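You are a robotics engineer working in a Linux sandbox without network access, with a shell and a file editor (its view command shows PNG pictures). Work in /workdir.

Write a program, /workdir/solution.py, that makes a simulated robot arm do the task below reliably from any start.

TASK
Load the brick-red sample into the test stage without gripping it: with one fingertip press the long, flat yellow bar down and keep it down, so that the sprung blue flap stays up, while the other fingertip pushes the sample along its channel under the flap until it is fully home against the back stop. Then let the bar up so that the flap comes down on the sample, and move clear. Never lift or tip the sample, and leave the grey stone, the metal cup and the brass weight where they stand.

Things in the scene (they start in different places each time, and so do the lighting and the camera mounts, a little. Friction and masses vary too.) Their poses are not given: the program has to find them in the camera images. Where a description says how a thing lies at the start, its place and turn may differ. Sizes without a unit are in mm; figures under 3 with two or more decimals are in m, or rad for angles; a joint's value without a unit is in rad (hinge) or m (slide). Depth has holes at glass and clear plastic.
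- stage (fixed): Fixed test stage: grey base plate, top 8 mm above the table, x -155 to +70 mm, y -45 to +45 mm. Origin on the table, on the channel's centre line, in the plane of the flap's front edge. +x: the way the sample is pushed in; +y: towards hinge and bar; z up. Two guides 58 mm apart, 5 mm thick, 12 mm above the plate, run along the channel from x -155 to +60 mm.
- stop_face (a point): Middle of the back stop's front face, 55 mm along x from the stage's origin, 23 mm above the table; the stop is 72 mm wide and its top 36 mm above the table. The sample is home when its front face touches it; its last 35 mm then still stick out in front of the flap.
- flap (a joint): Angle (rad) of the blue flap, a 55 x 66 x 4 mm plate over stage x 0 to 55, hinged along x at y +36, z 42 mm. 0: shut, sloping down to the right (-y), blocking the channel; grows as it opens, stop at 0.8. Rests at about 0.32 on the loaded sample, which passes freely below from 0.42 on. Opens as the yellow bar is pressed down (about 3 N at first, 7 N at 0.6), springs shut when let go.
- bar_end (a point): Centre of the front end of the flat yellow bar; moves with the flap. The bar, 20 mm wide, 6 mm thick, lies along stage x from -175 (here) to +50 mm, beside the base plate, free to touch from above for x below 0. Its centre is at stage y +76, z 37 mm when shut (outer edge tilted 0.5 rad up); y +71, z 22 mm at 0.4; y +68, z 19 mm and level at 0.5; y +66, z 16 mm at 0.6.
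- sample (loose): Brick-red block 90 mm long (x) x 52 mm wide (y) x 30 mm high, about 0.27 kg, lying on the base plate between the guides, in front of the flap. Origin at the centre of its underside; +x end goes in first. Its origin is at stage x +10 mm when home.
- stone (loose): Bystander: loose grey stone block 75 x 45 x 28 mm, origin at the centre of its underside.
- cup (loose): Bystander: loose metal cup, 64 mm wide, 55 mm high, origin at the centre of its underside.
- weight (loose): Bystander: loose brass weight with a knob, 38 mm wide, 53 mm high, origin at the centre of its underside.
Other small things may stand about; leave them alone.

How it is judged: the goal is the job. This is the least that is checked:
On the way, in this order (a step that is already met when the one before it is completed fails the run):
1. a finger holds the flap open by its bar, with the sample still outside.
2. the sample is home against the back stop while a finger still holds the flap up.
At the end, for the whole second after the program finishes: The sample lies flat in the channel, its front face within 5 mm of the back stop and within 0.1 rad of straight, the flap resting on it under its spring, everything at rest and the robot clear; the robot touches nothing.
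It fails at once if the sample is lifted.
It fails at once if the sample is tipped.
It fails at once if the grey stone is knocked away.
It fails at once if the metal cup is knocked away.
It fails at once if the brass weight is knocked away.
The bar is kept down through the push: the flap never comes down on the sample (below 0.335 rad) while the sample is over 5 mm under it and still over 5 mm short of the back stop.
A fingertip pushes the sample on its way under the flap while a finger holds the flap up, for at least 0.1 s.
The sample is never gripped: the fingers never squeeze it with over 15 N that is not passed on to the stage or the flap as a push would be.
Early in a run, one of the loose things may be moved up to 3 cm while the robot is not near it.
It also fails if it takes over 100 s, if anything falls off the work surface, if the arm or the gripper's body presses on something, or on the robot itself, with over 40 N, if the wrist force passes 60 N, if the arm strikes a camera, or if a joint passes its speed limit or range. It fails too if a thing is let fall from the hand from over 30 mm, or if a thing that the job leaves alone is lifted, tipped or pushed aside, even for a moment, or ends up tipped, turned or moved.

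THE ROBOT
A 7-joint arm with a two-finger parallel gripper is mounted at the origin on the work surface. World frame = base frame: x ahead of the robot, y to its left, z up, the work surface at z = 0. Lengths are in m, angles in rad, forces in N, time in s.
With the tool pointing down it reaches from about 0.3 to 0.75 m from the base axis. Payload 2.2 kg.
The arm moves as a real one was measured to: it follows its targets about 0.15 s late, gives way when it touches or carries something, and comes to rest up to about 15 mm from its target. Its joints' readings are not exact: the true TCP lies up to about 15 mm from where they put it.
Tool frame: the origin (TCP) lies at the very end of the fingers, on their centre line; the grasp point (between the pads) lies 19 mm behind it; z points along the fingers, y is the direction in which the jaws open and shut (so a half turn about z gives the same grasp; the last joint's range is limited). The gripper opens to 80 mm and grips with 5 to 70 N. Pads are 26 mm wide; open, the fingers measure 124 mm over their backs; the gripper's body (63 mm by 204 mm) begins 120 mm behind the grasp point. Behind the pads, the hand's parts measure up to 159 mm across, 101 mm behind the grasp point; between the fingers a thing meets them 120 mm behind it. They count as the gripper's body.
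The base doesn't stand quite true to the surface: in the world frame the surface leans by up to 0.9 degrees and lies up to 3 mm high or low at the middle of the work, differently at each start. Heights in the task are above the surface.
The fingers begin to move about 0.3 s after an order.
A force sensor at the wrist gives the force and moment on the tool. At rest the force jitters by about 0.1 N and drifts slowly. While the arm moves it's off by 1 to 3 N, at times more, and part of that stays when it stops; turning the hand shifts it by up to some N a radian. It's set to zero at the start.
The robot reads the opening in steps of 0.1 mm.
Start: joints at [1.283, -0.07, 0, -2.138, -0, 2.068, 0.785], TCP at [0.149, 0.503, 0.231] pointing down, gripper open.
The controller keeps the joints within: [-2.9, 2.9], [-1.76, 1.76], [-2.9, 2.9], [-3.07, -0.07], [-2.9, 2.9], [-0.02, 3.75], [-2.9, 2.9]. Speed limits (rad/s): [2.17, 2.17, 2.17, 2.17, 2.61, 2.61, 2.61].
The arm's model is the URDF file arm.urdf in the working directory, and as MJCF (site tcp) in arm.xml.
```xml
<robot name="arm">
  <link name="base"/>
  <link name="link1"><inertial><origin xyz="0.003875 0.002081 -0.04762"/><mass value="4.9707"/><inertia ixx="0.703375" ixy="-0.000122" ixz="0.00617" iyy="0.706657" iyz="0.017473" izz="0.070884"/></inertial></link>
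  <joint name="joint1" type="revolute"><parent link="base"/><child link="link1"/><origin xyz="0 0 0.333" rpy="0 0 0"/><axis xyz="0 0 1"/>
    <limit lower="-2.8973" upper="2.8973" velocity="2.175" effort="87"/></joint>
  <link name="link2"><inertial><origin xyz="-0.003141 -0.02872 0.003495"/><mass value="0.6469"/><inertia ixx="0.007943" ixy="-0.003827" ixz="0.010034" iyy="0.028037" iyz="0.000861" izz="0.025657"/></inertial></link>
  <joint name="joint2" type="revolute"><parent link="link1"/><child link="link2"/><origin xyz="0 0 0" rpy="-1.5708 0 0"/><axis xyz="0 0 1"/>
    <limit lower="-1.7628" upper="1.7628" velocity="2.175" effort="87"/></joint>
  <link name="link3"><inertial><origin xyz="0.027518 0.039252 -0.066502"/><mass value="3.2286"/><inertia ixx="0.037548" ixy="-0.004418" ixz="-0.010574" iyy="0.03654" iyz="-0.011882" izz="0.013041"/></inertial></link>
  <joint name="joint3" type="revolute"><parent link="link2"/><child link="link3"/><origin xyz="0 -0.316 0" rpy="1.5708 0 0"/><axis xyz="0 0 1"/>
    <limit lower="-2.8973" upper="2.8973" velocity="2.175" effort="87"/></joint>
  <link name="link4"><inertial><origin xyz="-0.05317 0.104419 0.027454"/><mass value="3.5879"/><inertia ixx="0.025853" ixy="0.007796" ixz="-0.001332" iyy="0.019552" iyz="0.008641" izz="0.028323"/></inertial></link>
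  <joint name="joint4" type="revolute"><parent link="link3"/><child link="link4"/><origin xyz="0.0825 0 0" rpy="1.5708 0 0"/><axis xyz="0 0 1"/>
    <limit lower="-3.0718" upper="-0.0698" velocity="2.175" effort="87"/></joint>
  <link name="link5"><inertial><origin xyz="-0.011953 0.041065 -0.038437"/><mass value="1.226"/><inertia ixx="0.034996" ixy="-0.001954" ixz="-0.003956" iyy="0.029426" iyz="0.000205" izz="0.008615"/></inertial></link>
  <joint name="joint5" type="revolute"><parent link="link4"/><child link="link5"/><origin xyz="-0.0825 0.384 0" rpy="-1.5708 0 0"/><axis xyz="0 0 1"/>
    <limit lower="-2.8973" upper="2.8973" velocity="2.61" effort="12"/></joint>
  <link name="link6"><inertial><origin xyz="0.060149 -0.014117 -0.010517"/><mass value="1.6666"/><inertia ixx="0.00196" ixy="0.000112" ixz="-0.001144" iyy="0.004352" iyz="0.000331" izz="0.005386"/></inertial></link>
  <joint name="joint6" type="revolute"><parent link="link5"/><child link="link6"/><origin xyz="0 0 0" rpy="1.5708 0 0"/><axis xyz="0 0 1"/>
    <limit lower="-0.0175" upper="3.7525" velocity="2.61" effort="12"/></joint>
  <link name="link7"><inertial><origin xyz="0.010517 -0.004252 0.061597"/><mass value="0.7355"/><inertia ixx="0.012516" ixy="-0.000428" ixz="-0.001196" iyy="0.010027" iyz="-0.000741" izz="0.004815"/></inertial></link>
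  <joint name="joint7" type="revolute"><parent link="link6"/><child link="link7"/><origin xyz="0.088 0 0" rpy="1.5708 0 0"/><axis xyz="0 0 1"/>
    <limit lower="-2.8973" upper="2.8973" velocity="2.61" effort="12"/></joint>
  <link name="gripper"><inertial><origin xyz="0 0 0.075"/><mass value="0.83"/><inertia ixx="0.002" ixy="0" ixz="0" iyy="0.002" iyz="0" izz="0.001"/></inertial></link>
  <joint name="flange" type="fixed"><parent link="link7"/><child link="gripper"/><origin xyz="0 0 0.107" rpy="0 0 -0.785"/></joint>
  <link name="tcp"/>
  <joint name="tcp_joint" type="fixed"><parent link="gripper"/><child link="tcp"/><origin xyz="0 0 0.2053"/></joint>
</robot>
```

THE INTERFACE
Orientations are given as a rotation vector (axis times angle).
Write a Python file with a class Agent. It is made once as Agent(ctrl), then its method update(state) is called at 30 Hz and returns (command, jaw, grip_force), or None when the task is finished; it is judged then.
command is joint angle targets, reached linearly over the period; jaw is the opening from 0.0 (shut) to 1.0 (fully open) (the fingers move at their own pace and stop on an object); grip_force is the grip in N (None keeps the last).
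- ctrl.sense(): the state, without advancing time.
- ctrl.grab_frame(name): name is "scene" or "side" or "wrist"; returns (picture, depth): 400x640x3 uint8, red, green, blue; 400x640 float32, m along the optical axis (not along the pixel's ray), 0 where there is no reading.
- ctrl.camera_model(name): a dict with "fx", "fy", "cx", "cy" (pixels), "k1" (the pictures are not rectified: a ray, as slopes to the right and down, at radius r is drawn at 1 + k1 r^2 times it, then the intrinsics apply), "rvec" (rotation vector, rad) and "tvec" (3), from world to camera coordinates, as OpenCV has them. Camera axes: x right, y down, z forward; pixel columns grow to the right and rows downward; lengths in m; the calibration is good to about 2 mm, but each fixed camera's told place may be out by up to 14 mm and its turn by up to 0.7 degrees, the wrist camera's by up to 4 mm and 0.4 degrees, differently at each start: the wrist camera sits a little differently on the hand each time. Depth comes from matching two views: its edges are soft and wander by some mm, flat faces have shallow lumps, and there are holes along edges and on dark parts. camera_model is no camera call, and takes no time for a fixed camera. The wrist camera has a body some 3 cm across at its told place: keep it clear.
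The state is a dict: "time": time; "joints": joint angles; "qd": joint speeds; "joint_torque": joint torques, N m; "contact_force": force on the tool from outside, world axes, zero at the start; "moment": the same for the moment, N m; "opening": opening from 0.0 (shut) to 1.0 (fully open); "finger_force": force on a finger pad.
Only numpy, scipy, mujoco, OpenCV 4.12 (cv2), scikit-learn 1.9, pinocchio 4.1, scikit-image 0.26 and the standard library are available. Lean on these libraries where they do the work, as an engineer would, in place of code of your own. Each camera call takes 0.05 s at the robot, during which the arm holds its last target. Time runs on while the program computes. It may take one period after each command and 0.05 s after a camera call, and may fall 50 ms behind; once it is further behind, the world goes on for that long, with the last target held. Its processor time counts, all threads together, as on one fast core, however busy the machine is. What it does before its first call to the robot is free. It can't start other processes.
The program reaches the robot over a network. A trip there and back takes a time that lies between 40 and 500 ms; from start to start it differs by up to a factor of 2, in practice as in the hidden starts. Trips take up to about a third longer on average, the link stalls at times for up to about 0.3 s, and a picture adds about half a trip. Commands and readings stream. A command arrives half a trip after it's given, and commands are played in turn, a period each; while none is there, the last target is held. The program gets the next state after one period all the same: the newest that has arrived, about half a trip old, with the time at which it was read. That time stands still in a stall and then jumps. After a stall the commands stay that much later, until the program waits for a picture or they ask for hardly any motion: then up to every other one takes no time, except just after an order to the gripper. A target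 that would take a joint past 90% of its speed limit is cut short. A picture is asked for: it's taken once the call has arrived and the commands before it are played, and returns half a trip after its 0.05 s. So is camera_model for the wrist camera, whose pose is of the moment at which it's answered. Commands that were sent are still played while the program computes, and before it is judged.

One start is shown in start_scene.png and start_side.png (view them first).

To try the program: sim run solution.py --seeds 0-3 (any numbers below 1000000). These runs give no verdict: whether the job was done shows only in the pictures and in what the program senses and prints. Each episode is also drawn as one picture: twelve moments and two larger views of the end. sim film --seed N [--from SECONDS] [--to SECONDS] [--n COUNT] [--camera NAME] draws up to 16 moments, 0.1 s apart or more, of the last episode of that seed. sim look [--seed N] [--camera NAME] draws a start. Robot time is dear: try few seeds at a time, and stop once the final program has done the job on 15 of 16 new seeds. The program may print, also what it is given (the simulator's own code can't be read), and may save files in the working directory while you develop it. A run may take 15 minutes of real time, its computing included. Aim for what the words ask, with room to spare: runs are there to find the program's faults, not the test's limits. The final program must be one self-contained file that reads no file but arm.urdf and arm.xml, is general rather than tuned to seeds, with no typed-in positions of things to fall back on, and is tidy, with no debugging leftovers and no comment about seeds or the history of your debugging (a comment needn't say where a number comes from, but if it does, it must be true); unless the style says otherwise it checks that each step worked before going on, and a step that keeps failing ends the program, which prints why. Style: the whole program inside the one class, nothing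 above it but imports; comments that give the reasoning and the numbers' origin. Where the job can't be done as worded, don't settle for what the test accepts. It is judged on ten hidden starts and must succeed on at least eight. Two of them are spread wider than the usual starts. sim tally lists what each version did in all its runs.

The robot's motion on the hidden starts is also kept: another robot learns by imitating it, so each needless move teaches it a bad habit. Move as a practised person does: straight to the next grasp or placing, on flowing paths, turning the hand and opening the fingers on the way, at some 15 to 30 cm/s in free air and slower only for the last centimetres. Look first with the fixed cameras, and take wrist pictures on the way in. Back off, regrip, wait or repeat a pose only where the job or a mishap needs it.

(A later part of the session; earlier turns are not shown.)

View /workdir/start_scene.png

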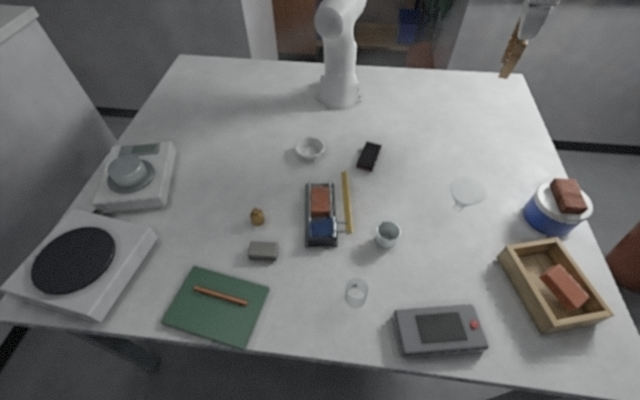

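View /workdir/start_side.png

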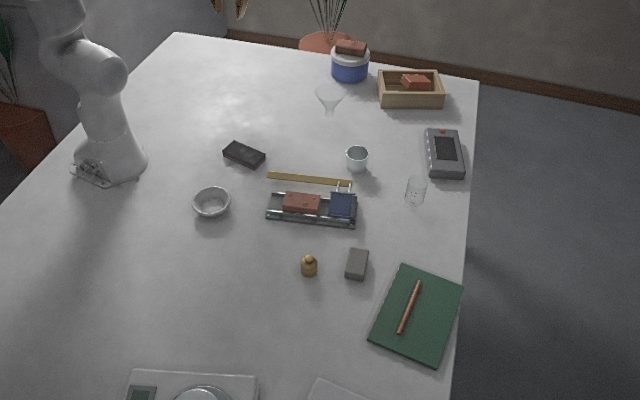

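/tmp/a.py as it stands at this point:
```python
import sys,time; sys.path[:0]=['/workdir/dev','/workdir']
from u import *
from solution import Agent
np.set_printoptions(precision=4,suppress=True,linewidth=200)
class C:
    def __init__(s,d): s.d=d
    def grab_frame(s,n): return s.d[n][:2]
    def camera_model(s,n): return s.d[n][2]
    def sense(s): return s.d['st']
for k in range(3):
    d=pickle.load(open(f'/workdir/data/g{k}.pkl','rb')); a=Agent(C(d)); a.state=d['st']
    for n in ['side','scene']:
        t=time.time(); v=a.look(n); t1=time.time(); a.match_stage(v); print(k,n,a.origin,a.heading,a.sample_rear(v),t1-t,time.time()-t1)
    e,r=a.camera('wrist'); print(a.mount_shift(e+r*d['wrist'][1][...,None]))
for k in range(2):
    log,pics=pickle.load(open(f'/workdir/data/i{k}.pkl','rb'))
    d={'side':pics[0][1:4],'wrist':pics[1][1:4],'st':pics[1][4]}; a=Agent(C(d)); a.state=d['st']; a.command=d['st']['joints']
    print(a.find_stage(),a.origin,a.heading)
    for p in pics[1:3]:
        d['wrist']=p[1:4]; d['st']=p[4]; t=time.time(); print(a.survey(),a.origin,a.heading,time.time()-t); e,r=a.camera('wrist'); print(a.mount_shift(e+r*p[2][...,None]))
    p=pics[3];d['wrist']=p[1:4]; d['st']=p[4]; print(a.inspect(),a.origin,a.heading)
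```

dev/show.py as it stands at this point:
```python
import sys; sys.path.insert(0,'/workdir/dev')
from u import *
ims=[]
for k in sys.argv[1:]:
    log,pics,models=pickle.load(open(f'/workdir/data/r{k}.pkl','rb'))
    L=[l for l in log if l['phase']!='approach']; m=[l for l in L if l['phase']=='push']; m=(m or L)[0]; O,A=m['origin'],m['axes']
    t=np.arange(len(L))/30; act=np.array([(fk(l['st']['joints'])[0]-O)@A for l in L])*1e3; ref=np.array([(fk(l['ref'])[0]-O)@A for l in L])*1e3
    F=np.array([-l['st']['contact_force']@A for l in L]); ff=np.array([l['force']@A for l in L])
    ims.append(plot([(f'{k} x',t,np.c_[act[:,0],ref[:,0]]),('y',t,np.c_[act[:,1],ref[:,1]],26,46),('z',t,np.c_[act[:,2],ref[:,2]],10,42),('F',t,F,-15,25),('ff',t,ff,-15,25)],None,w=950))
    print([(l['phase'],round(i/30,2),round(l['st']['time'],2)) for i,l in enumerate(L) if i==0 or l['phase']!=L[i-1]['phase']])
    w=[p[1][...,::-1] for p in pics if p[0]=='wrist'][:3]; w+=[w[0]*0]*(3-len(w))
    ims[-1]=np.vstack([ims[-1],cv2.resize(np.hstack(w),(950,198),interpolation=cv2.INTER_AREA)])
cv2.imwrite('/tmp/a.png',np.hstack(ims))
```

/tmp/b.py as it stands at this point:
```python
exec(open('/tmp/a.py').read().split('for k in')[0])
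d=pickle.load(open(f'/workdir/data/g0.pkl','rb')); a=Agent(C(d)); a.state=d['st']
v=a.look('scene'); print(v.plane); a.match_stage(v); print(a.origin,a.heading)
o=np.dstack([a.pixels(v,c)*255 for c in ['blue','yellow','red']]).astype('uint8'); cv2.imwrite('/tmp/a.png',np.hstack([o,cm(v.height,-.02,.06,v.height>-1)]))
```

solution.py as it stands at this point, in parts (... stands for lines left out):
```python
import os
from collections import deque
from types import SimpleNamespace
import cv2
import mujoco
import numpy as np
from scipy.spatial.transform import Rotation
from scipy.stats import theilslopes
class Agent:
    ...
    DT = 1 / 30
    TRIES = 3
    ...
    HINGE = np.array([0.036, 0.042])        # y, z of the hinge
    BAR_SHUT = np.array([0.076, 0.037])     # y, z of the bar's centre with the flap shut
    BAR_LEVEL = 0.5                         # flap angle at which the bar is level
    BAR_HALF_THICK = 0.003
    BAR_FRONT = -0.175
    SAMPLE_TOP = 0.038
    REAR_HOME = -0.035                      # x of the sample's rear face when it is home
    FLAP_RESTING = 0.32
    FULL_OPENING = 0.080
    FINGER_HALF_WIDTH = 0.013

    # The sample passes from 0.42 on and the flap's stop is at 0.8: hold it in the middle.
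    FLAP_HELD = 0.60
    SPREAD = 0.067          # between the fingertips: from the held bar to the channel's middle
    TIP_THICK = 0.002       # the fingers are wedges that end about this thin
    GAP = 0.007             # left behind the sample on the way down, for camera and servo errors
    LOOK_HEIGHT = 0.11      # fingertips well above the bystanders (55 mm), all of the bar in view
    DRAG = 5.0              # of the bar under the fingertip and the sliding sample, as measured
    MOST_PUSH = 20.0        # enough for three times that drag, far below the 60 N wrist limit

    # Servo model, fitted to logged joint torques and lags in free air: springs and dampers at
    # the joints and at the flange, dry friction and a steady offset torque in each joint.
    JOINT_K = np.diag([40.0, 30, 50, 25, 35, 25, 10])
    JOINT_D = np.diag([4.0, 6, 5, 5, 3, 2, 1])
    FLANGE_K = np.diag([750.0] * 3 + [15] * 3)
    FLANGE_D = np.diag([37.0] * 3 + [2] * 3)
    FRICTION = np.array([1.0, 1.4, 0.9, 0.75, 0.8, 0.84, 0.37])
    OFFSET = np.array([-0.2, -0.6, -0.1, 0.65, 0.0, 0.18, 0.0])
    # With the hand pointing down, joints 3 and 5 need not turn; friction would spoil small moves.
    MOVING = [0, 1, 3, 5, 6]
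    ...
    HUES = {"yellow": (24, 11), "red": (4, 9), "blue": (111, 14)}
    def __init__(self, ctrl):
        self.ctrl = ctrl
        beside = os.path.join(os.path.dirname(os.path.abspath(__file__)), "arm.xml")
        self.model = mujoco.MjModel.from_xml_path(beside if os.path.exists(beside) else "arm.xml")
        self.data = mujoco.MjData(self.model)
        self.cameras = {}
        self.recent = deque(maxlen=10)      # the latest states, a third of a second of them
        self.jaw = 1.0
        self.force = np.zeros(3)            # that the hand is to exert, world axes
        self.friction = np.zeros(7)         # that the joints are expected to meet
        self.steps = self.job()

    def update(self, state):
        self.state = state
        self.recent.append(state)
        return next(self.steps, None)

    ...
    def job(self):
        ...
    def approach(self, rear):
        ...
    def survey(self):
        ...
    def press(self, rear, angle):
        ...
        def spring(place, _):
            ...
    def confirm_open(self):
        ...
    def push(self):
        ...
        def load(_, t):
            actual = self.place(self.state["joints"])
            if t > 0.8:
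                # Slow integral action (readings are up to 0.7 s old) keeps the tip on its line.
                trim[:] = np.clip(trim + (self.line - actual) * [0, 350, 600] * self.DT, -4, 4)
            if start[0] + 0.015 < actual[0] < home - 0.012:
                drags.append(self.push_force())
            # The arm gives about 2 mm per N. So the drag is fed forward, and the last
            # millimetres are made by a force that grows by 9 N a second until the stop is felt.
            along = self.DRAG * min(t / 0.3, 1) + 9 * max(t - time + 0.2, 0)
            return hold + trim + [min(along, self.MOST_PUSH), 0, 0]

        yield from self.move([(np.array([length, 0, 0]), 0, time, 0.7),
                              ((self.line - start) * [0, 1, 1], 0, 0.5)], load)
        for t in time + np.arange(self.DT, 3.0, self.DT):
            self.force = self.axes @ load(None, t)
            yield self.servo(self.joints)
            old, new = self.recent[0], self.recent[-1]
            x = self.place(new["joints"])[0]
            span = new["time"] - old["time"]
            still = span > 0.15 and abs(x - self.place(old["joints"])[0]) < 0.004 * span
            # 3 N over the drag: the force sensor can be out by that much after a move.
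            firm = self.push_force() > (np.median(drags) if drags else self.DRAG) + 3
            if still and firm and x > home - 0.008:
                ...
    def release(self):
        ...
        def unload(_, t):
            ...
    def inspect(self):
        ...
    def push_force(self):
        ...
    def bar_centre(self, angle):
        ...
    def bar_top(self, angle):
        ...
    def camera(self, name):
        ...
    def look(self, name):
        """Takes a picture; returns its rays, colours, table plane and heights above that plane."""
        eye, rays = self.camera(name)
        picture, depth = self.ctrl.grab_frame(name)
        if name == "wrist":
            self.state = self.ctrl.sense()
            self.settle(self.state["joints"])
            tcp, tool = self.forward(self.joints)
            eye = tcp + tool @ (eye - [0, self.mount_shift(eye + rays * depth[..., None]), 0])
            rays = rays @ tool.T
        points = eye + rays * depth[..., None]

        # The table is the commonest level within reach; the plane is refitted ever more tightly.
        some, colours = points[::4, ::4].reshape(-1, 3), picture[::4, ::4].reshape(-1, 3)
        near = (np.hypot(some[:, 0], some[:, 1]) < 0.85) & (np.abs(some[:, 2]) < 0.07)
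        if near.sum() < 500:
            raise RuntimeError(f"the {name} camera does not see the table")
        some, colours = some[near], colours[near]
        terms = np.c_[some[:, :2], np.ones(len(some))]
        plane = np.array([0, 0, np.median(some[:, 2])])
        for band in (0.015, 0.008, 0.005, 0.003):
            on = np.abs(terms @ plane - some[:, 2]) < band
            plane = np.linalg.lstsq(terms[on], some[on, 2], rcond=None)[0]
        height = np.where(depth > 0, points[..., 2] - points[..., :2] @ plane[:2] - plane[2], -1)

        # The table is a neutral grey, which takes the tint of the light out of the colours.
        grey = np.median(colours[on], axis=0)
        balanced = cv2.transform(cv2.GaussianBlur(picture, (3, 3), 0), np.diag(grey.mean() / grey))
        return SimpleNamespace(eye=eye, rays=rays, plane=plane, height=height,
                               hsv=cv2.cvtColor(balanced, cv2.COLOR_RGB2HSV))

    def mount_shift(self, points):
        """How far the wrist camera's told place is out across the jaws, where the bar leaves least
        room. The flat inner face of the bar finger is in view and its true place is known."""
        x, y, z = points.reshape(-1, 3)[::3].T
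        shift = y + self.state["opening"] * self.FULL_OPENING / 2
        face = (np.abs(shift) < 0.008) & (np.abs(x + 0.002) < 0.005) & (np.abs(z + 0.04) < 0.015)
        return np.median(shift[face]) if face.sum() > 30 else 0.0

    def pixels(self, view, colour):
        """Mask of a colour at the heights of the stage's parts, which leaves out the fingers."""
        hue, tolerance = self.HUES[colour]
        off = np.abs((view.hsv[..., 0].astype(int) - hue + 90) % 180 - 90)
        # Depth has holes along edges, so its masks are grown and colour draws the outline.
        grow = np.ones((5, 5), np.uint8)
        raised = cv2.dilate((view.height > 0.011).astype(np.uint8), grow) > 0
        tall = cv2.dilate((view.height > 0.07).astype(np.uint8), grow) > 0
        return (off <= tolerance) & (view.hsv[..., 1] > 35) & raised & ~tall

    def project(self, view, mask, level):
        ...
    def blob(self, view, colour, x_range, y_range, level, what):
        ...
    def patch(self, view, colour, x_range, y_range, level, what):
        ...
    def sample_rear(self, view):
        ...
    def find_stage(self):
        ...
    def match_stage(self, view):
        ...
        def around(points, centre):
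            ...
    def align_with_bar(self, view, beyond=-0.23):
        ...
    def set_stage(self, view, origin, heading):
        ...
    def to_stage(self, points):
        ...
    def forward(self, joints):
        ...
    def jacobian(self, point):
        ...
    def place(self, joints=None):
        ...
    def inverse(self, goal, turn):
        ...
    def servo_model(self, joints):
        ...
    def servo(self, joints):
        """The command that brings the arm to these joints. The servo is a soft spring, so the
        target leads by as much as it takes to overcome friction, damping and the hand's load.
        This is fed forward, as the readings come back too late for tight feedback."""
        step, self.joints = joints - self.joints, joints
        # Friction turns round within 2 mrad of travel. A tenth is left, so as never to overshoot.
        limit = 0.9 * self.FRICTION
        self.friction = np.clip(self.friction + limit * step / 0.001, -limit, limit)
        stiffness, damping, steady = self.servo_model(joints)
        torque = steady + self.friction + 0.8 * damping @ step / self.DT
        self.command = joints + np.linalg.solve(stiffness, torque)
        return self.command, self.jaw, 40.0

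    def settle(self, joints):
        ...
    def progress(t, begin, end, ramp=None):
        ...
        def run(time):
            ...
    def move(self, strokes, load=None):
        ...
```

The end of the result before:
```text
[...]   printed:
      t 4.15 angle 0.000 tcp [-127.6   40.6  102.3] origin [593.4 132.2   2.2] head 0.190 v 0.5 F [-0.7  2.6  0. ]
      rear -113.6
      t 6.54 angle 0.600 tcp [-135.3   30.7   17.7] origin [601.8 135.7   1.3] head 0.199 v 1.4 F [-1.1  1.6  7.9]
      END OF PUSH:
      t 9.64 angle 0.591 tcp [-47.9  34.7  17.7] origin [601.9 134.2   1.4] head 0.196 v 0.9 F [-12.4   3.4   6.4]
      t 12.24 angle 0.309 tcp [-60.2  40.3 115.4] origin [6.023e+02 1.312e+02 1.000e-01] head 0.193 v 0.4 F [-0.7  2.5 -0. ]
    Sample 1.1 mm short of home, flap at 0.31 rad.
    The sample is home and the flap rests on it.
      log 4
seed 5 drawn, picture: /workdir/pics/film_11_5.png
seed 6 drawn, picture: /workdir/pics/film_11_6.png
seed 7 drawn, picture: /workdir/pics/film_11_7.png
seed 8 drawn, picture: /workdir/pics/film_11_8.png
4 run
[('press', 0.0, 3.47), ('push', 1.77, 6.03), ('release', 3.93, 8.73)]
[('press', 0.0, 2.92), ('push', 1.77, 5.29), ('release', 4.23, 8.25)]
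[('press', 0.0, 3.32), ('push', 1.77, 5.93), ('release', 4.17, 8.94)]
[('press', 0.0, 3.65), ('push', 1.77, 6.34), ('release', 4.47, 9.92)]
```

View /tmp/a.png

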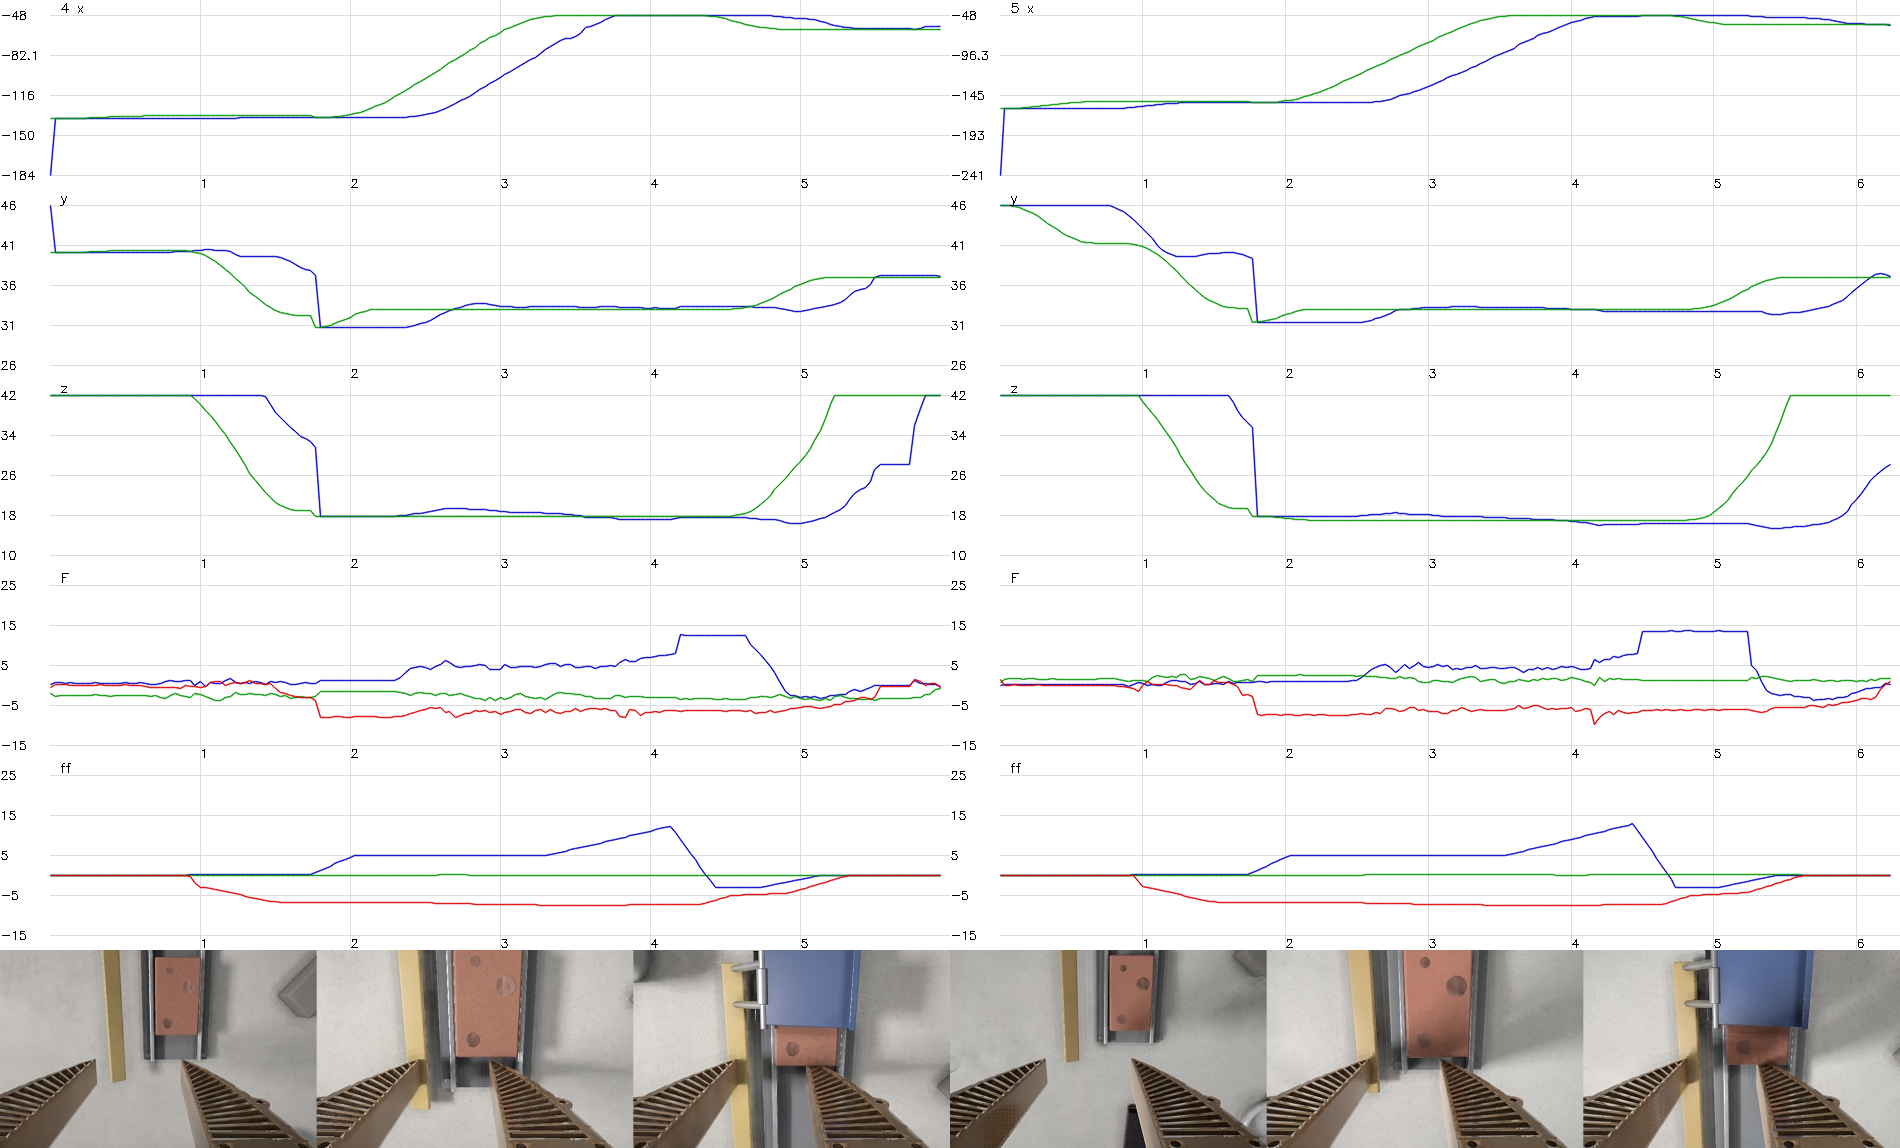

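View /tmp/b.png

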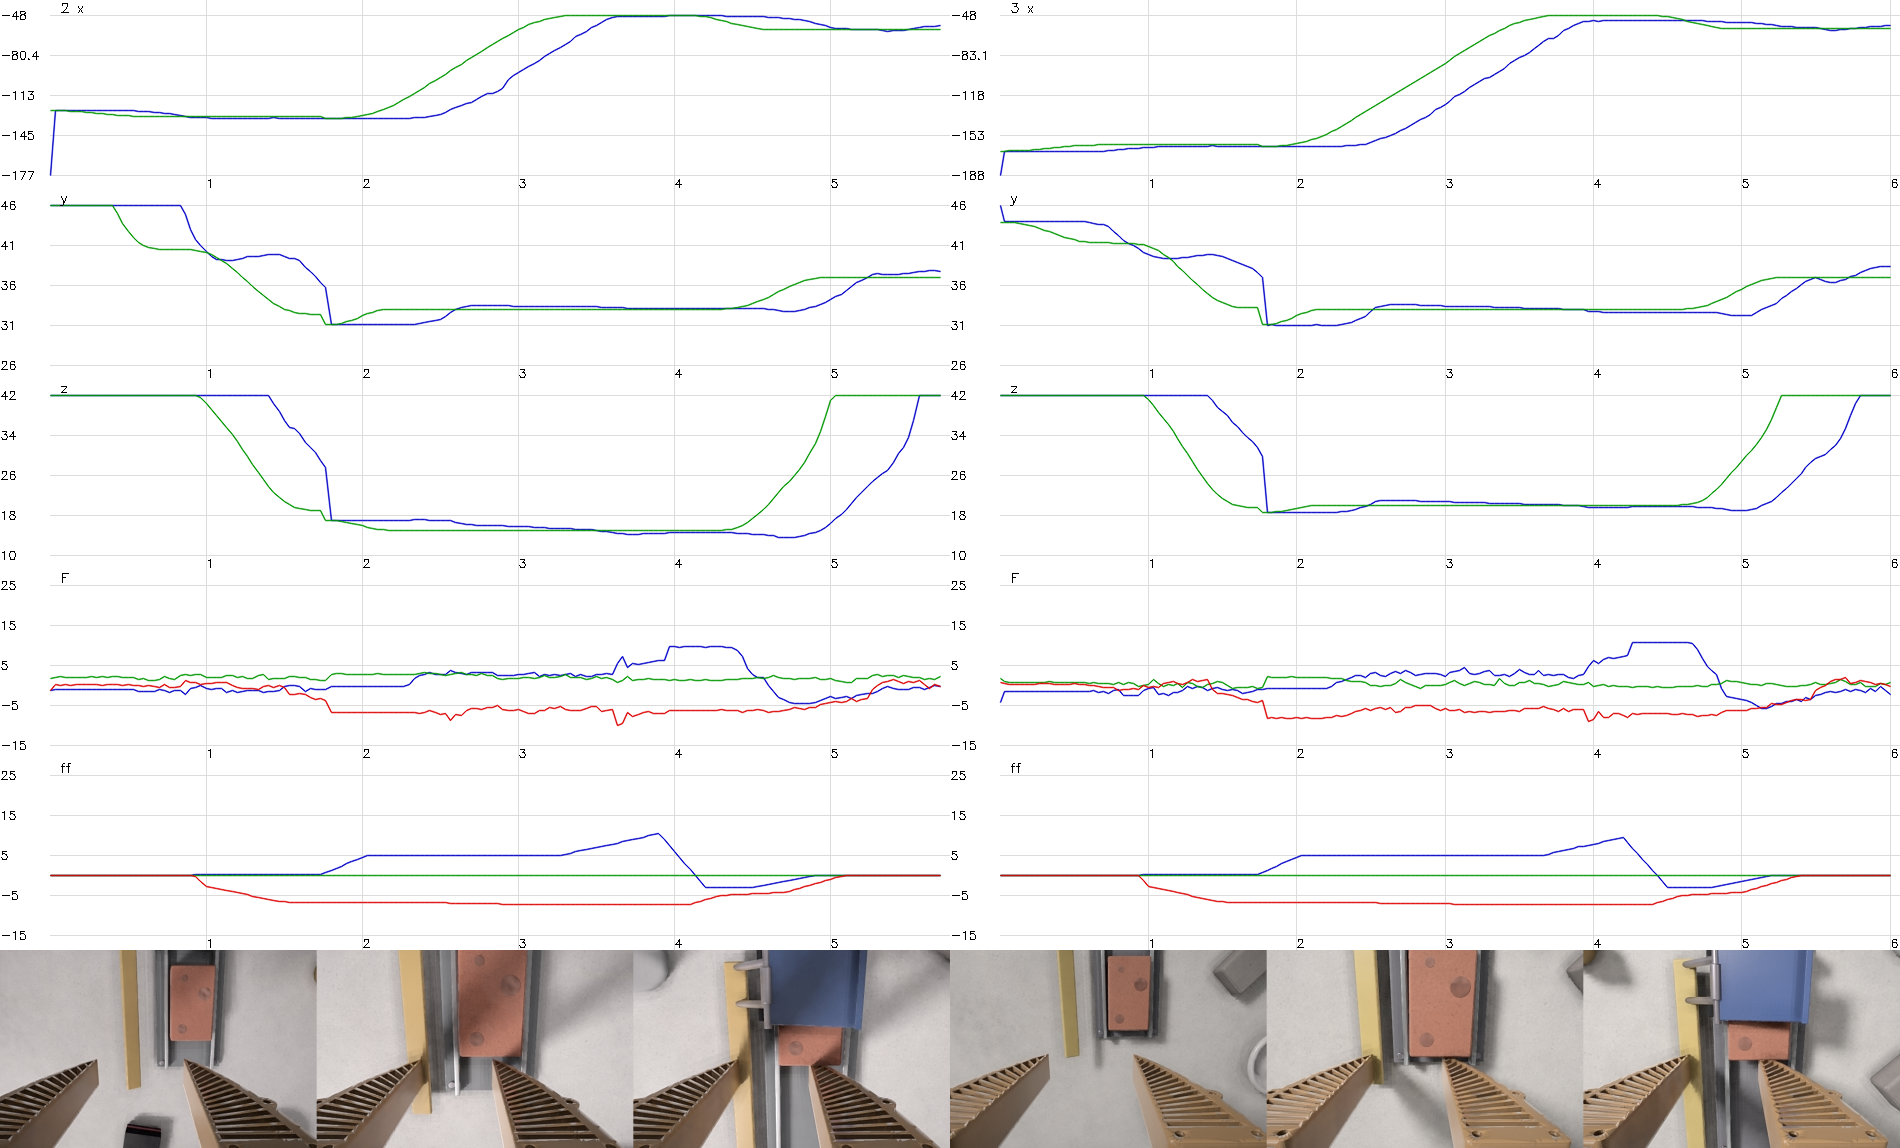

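```bash
cd /workdir; cat > /tmp/c.py <<'E'
exec(open('/tmp/a.py').read().split('for k in')[0])
ims=[]
for k in map(int,sys.argv[1:]):
    log,pics,models=pickle.load(open(f'/workdir/data/r{k}.pkl','rb'))
    d={'wrist':(0,0,models['wrist'])}; a=Agent(C(d)); a.state=log[0]['st']; eye,rays=a.camera('wrist')
    P=[l for l in log if l['phase']=='push'][-1]; print(k,'contact x %.1f'%(1e3*((fk(P['st']['joints'])[0]-P['origin'])@P['axes'])[0]),end=' front face ')
    for p in pics[1:]:
        x,y,z=(eye+rays*p[2][...,None]).reshape(-1,3).T; g=p[3]['opening']*.04
        f=(abs(z+.055)<.015)&(abs(abs(y)-g-.012)<.005)&(abs(x-.011)<.008); print('%.1f'%(1e3*np.median(x[f])),end=' ')
    print()
    for p in pics[3:]:
        d['wrist']=(p[1],p[2],models['wrist']); d['st']=p[3]; a.command=p[3]['joints']; a.origin,a.axes=P['origin'],P['axes']; a.heading=np.arctan2(a.axes[1,0],a.axes[0,0])
        v=a.look('wrist'); a.align_with_bar(v,beyond=a.place()[0]+.02)
        fl=a.patch(v,'blue',(-.02,.06),(-.03,.03),.044,'f'); s=a.patch(v,'red',(-.2,0),(-.024,.024),.038,'s')
        e=lambda q,y:np.percentile(q[abs(q[:,1]-y)<.003,0],.5)*1e3
        print('    flap',[round(e(fl,y),1) for y in (-.018,0,.018)],'sample',[round(e(s,y),1) for y in (-.018,0,.018)])
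    ims.append(cv2.resize(p[1][60:220,280:440,::-1],None,fx=2,fy=2))
cv2.imwrite('/tmp/a.png',np.hstack(ims))
E
python /tmp/c.py 0 1 2 3 4 5 | sed 's/np.float64//g'
```

View /tmp/a.png

```text
0 contact x -48.6 front face 12.7 12.9 12.9 
    flap [(-0.1), (-0.1), (-0.1)] sample [(-35.7), (-35.8), (-36.5)]
1 contact x -50.5 front face 13.7 13.8 13.8 
    flap [(0.2), (0.2), (0.1)] sample [(-34.7), (-34.8), (-35.7)]
2 contact x -49.1 front face 11.9 12.3 12.3 12.2 
    flap [(-1.6), (-0.9), (-0.2)] sample [(-48.0), (-53.0), (-35.9)]
    flap [(0.9), (0.8), (0.6)] sample [(-35.5), (-35.6), (-36.1)]
3 contact x -53.2 front face 15.4 15.4 15.4 15.4 
    flap [(-2.9), (-2.4), (-1.6)] sample [(-41.9), (-65.1), (-36.8)]
    flap [(-0.3), (-0.3), (-0.3)] sample [(-36.9), (-36.9), (-36.9)]
4 contact x -48.5 front face 11.2 11.2 11.3 11.3 
    flap [(-1.9), (-1.2), (-0.5)] sample [(-46.4), (-51.1), (-36.1)]
    flap [(-0.7), (-0.8), (-0.4)] sample [(-36.8), (-36.9), (-37.7)]
5 contact x -49.5 front face 12.4 12.5 12.5 12.5 
    flap [(-1.3), (-0.9), (-0.3)] sample [(-45.9), (-47.8), (-35.2)]
    flap [(0.9), (0.8), (0.6)] sample [(-35.4), (-35.0), (-35.8)]
```

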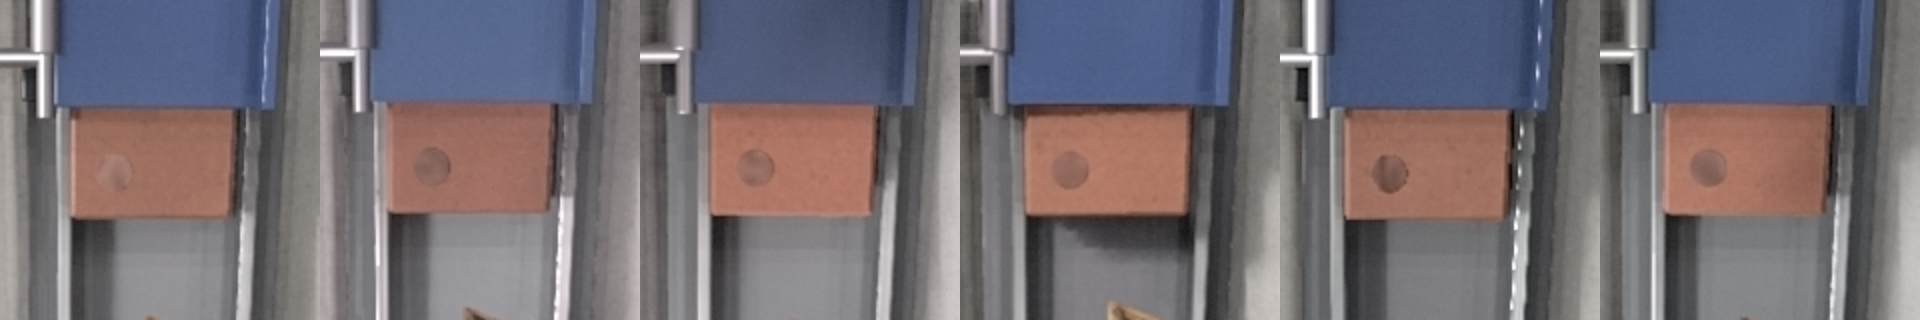

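```bash
cd /workdir; python - <<'E'
s=open('solution.py').read()
def rep(a,b):
    global s
    assert s.count(a)==1,a; s=s.replace(a,b)
a=s.index('    def mount_shift'); b=s.index('    def pixels')
s=s[:a]+'''    def mount_shift(self, points):
        """How far the wrist camera's told place is out, from tool-frame points on two flat faces
        of the bar finger whose true places are known: its front and its inside. The error in
        height needs no such care, as the press is corrected by the bar's own height."""
        x, y, z = points.reshape(-1, 3)[::3].T
        x, y = x - self.FINGER_HALF_WIDTH, y + self.state["opening"] * self.FULL_OPENING / 2
        shank = np.abs(z + 0.055) < 0.02
        front = shank & (np.abs(x) < 0.008) & (np.abs(y + 0.012) < 0.004)
        inside = shank & (np.abs(y) < 0.008) & (np.abs(x + 0.013) < 0.005)
        if min(front.sum(), inside.sum()) < 30:
            return np.zeros(3)
        return np.array([np.median(x[front]), np.median(y[inside]), 0])

'''+s[b:]
rep("(eye - [0, self.mount_shift(eye + rays * depth[..., None]), 0])","(eye - self.mount_shift(eye + rays * depth[..., None]))")
rep("GAP = 0.007 ","GAP = 0.008 ")
rep("x > home - 0.008","x > home - 0.010")
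rep("import os\n","")
rep("""        beside = os.path.join(os.path.dirname(os.path.abspath(__file__)), "arm.xml")
        self.model = mujoco.MjModel.from_xml_path(beside if os.path.exists(beside) else "arm.xml")
""","""        self.model = mujoco.MjModel.from_xml_path("arm.xml")
""")
rep("""    # Servo model, fitted to logged joint torques and lags in free air: springs and dampers at
    # the joints and at the flange, dry friction and a steady offset torque in each joint.
""","""    # Servo model: springs and dampers at the joints and at the flange, dry friction and a steady
    # offset torque in each joint. Round figures that match joint torques logged in free air.
""")
rep("""        # Friction turns round within 2 mrad of travel. A tenth is left, so as never to overshoot.
""","""        # Friction is turned round over 2 mrad of travel. A tenth of it and a fifth of the damping
        # are left uncancelled, so that the hand tends to fall short rather than overshoot.
""")
rep("""        self.friction = np.zeros(7)         # that the joints are expected to meet
""","""        self.friction = np.zeros(7)         # that the joints are expected to meet
        self.state = None
        self.joints = self.command = None   # where the arm is meant to be, and the target sent
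        self.origin = self.axes = self.heading = None       # the stage frame
        self.skew = 0.0                     # turn of the hand out of square with the channel
        self.to_bar_tip = None              # from the TCP to the fingertip on the bar
        self.line = None                    # y and z of the TCP during the push
""")
open('solution.py','w').write(s)
open('dev/f_skew.py','w').write('''
    def find_stage(s):
        v=s.camera('wrist'); v=s.look('scene'); s.match_stage(v); return s.sample_rear(v)
    def press(s,rear,angle):
        yield from Base.press(s,-0.168,angle); print('  skew',s.skew)
''')
open('dev/f_retry.py','w').write('''
    n=0
    def press(s,rear,angle):
        s.n+=1
        if s.n==1: s.origin=s.origin+[0,0,.016]
        if s.n==2: s.origin=s.origin+[0,0,.007]
        yield from Base.press(s,rear,angle)
''')
E
python /tmp/a.py 2>&1 | grep '^\[' ; cat solution.py dev/wrap.py dev/endpic.py dev/f_skew.py > dev/t_skew.py; cat solution.py dev/wrap.py dev/f_retry.py > dev/t_retry.py; sim run dev/t_skew.py --seeds 9; sim run dev/t_retry.py --seeds 10; python dev/show.py 6 7
```

View /tmp/a.png

```text
[-0.0031  0.0004  0.    ]
[-0.0023 -0.0028  0.    ]
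[-0.0031  0.0009  0.    ]
[-0.0001  0.0001  0.    ]
[0.0001 0.0001 0.    ]
[ 0.0006 -0.0001  0.    ]
[ 0.0005 -0.0001  0.    ]
seed 9: ran (13.86 s)
  peaks (forces smoothed over 0.04 s; joint_speed as a share of its limit): {'wrist_N': 13.24, 'joint_speed': 0.29}
  printed:
      t 4.09 angle 0.000 tcp [-135.2   59.3  103.3] origin [644.7   7.9   3. ] head 0.186 v 0.3 F [-1.  -0.7 -0.4]
      rear -119.2
      skew 0.29008693232102867
      t 6.39 angle 0.572 tcp [-181.9   31.8   17.1] origin [652.1  11.7   2.1] head 0.196 v 0.5 F [-3.5 -1.   7.1]
      END OF PUSH:
      t 9.98 angle 0.569 tcp [-38.7  35.3  17. ] origin [651.1   8.7   1.5] head 0.173 v 1.5 F [-13.2  -0.5   6.5]
      t 12.39 angle 0.313 tcp [-50.6  41.8 114.1] origin [652.7   6.    1.4] head 0.189 v 0.6 F [-1.4 -0.7 -0.2]
    Sample 1.1 mm short of home, flap at 0.31 rad.
    The sample is home and the flap rests on it.
      log 6
seed 9 drawn, picture: /workdir/pics/film_12_9.png
1 run
seed 10: ran (14.04 s)
  peaks (forces smoothed over 0.04 s; joint_speed as a share of its limit): {'wrist_N': 13.78, 'joint_speed': 0.3}
  printed:
      t 4.17 angle 0.000 tcp [-138.3   60.2  120.8] origin [595.5 -50.3   1.3] head -0.253 v 0.4 F [ 0.9  1.  -0. ]
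      rear -125.5
      t 6.69 angle 0.252 tcp [-149.9   31.2   30.7] origin [ 6.117e+02 -5.270e+01  6.000e-01] head -0.247 v 0.2 F [-0.   0.8  4.3]
      t 7.80 angle 0.528 tcp [-150.3   28.6   22.2] origin [ 6.117e+02 -5.260e+01  4.000e-01] head -0.246 v 0.4 F [ 0.3 -5.6 12.2]
      t 12.58 angle 0.307 tcp [-60.8  41.1 114. ] origin [ 6.105e+02 -5.700e+01 -3.000e-01] head -0.248 v 1.6 F [1.1 0.8 0. ]
    Sample 0.4 mm short of home, flap at 0.31 rad.
    The sample is home and the flap rests on it.
      log 7
seed 10 drawn, picture: /workdir/pics/film_13_10.png
1 run
[('press', 0.0, 3.52), ('push', 1.77, 5.87), ('release', 4.77, 9.41)]
[('press', 0.0, 3.49), ('confirm_open', 1.77, 5.96), ('push', 2.37, 7.29), ('release', 4.73, 10.17)]
```

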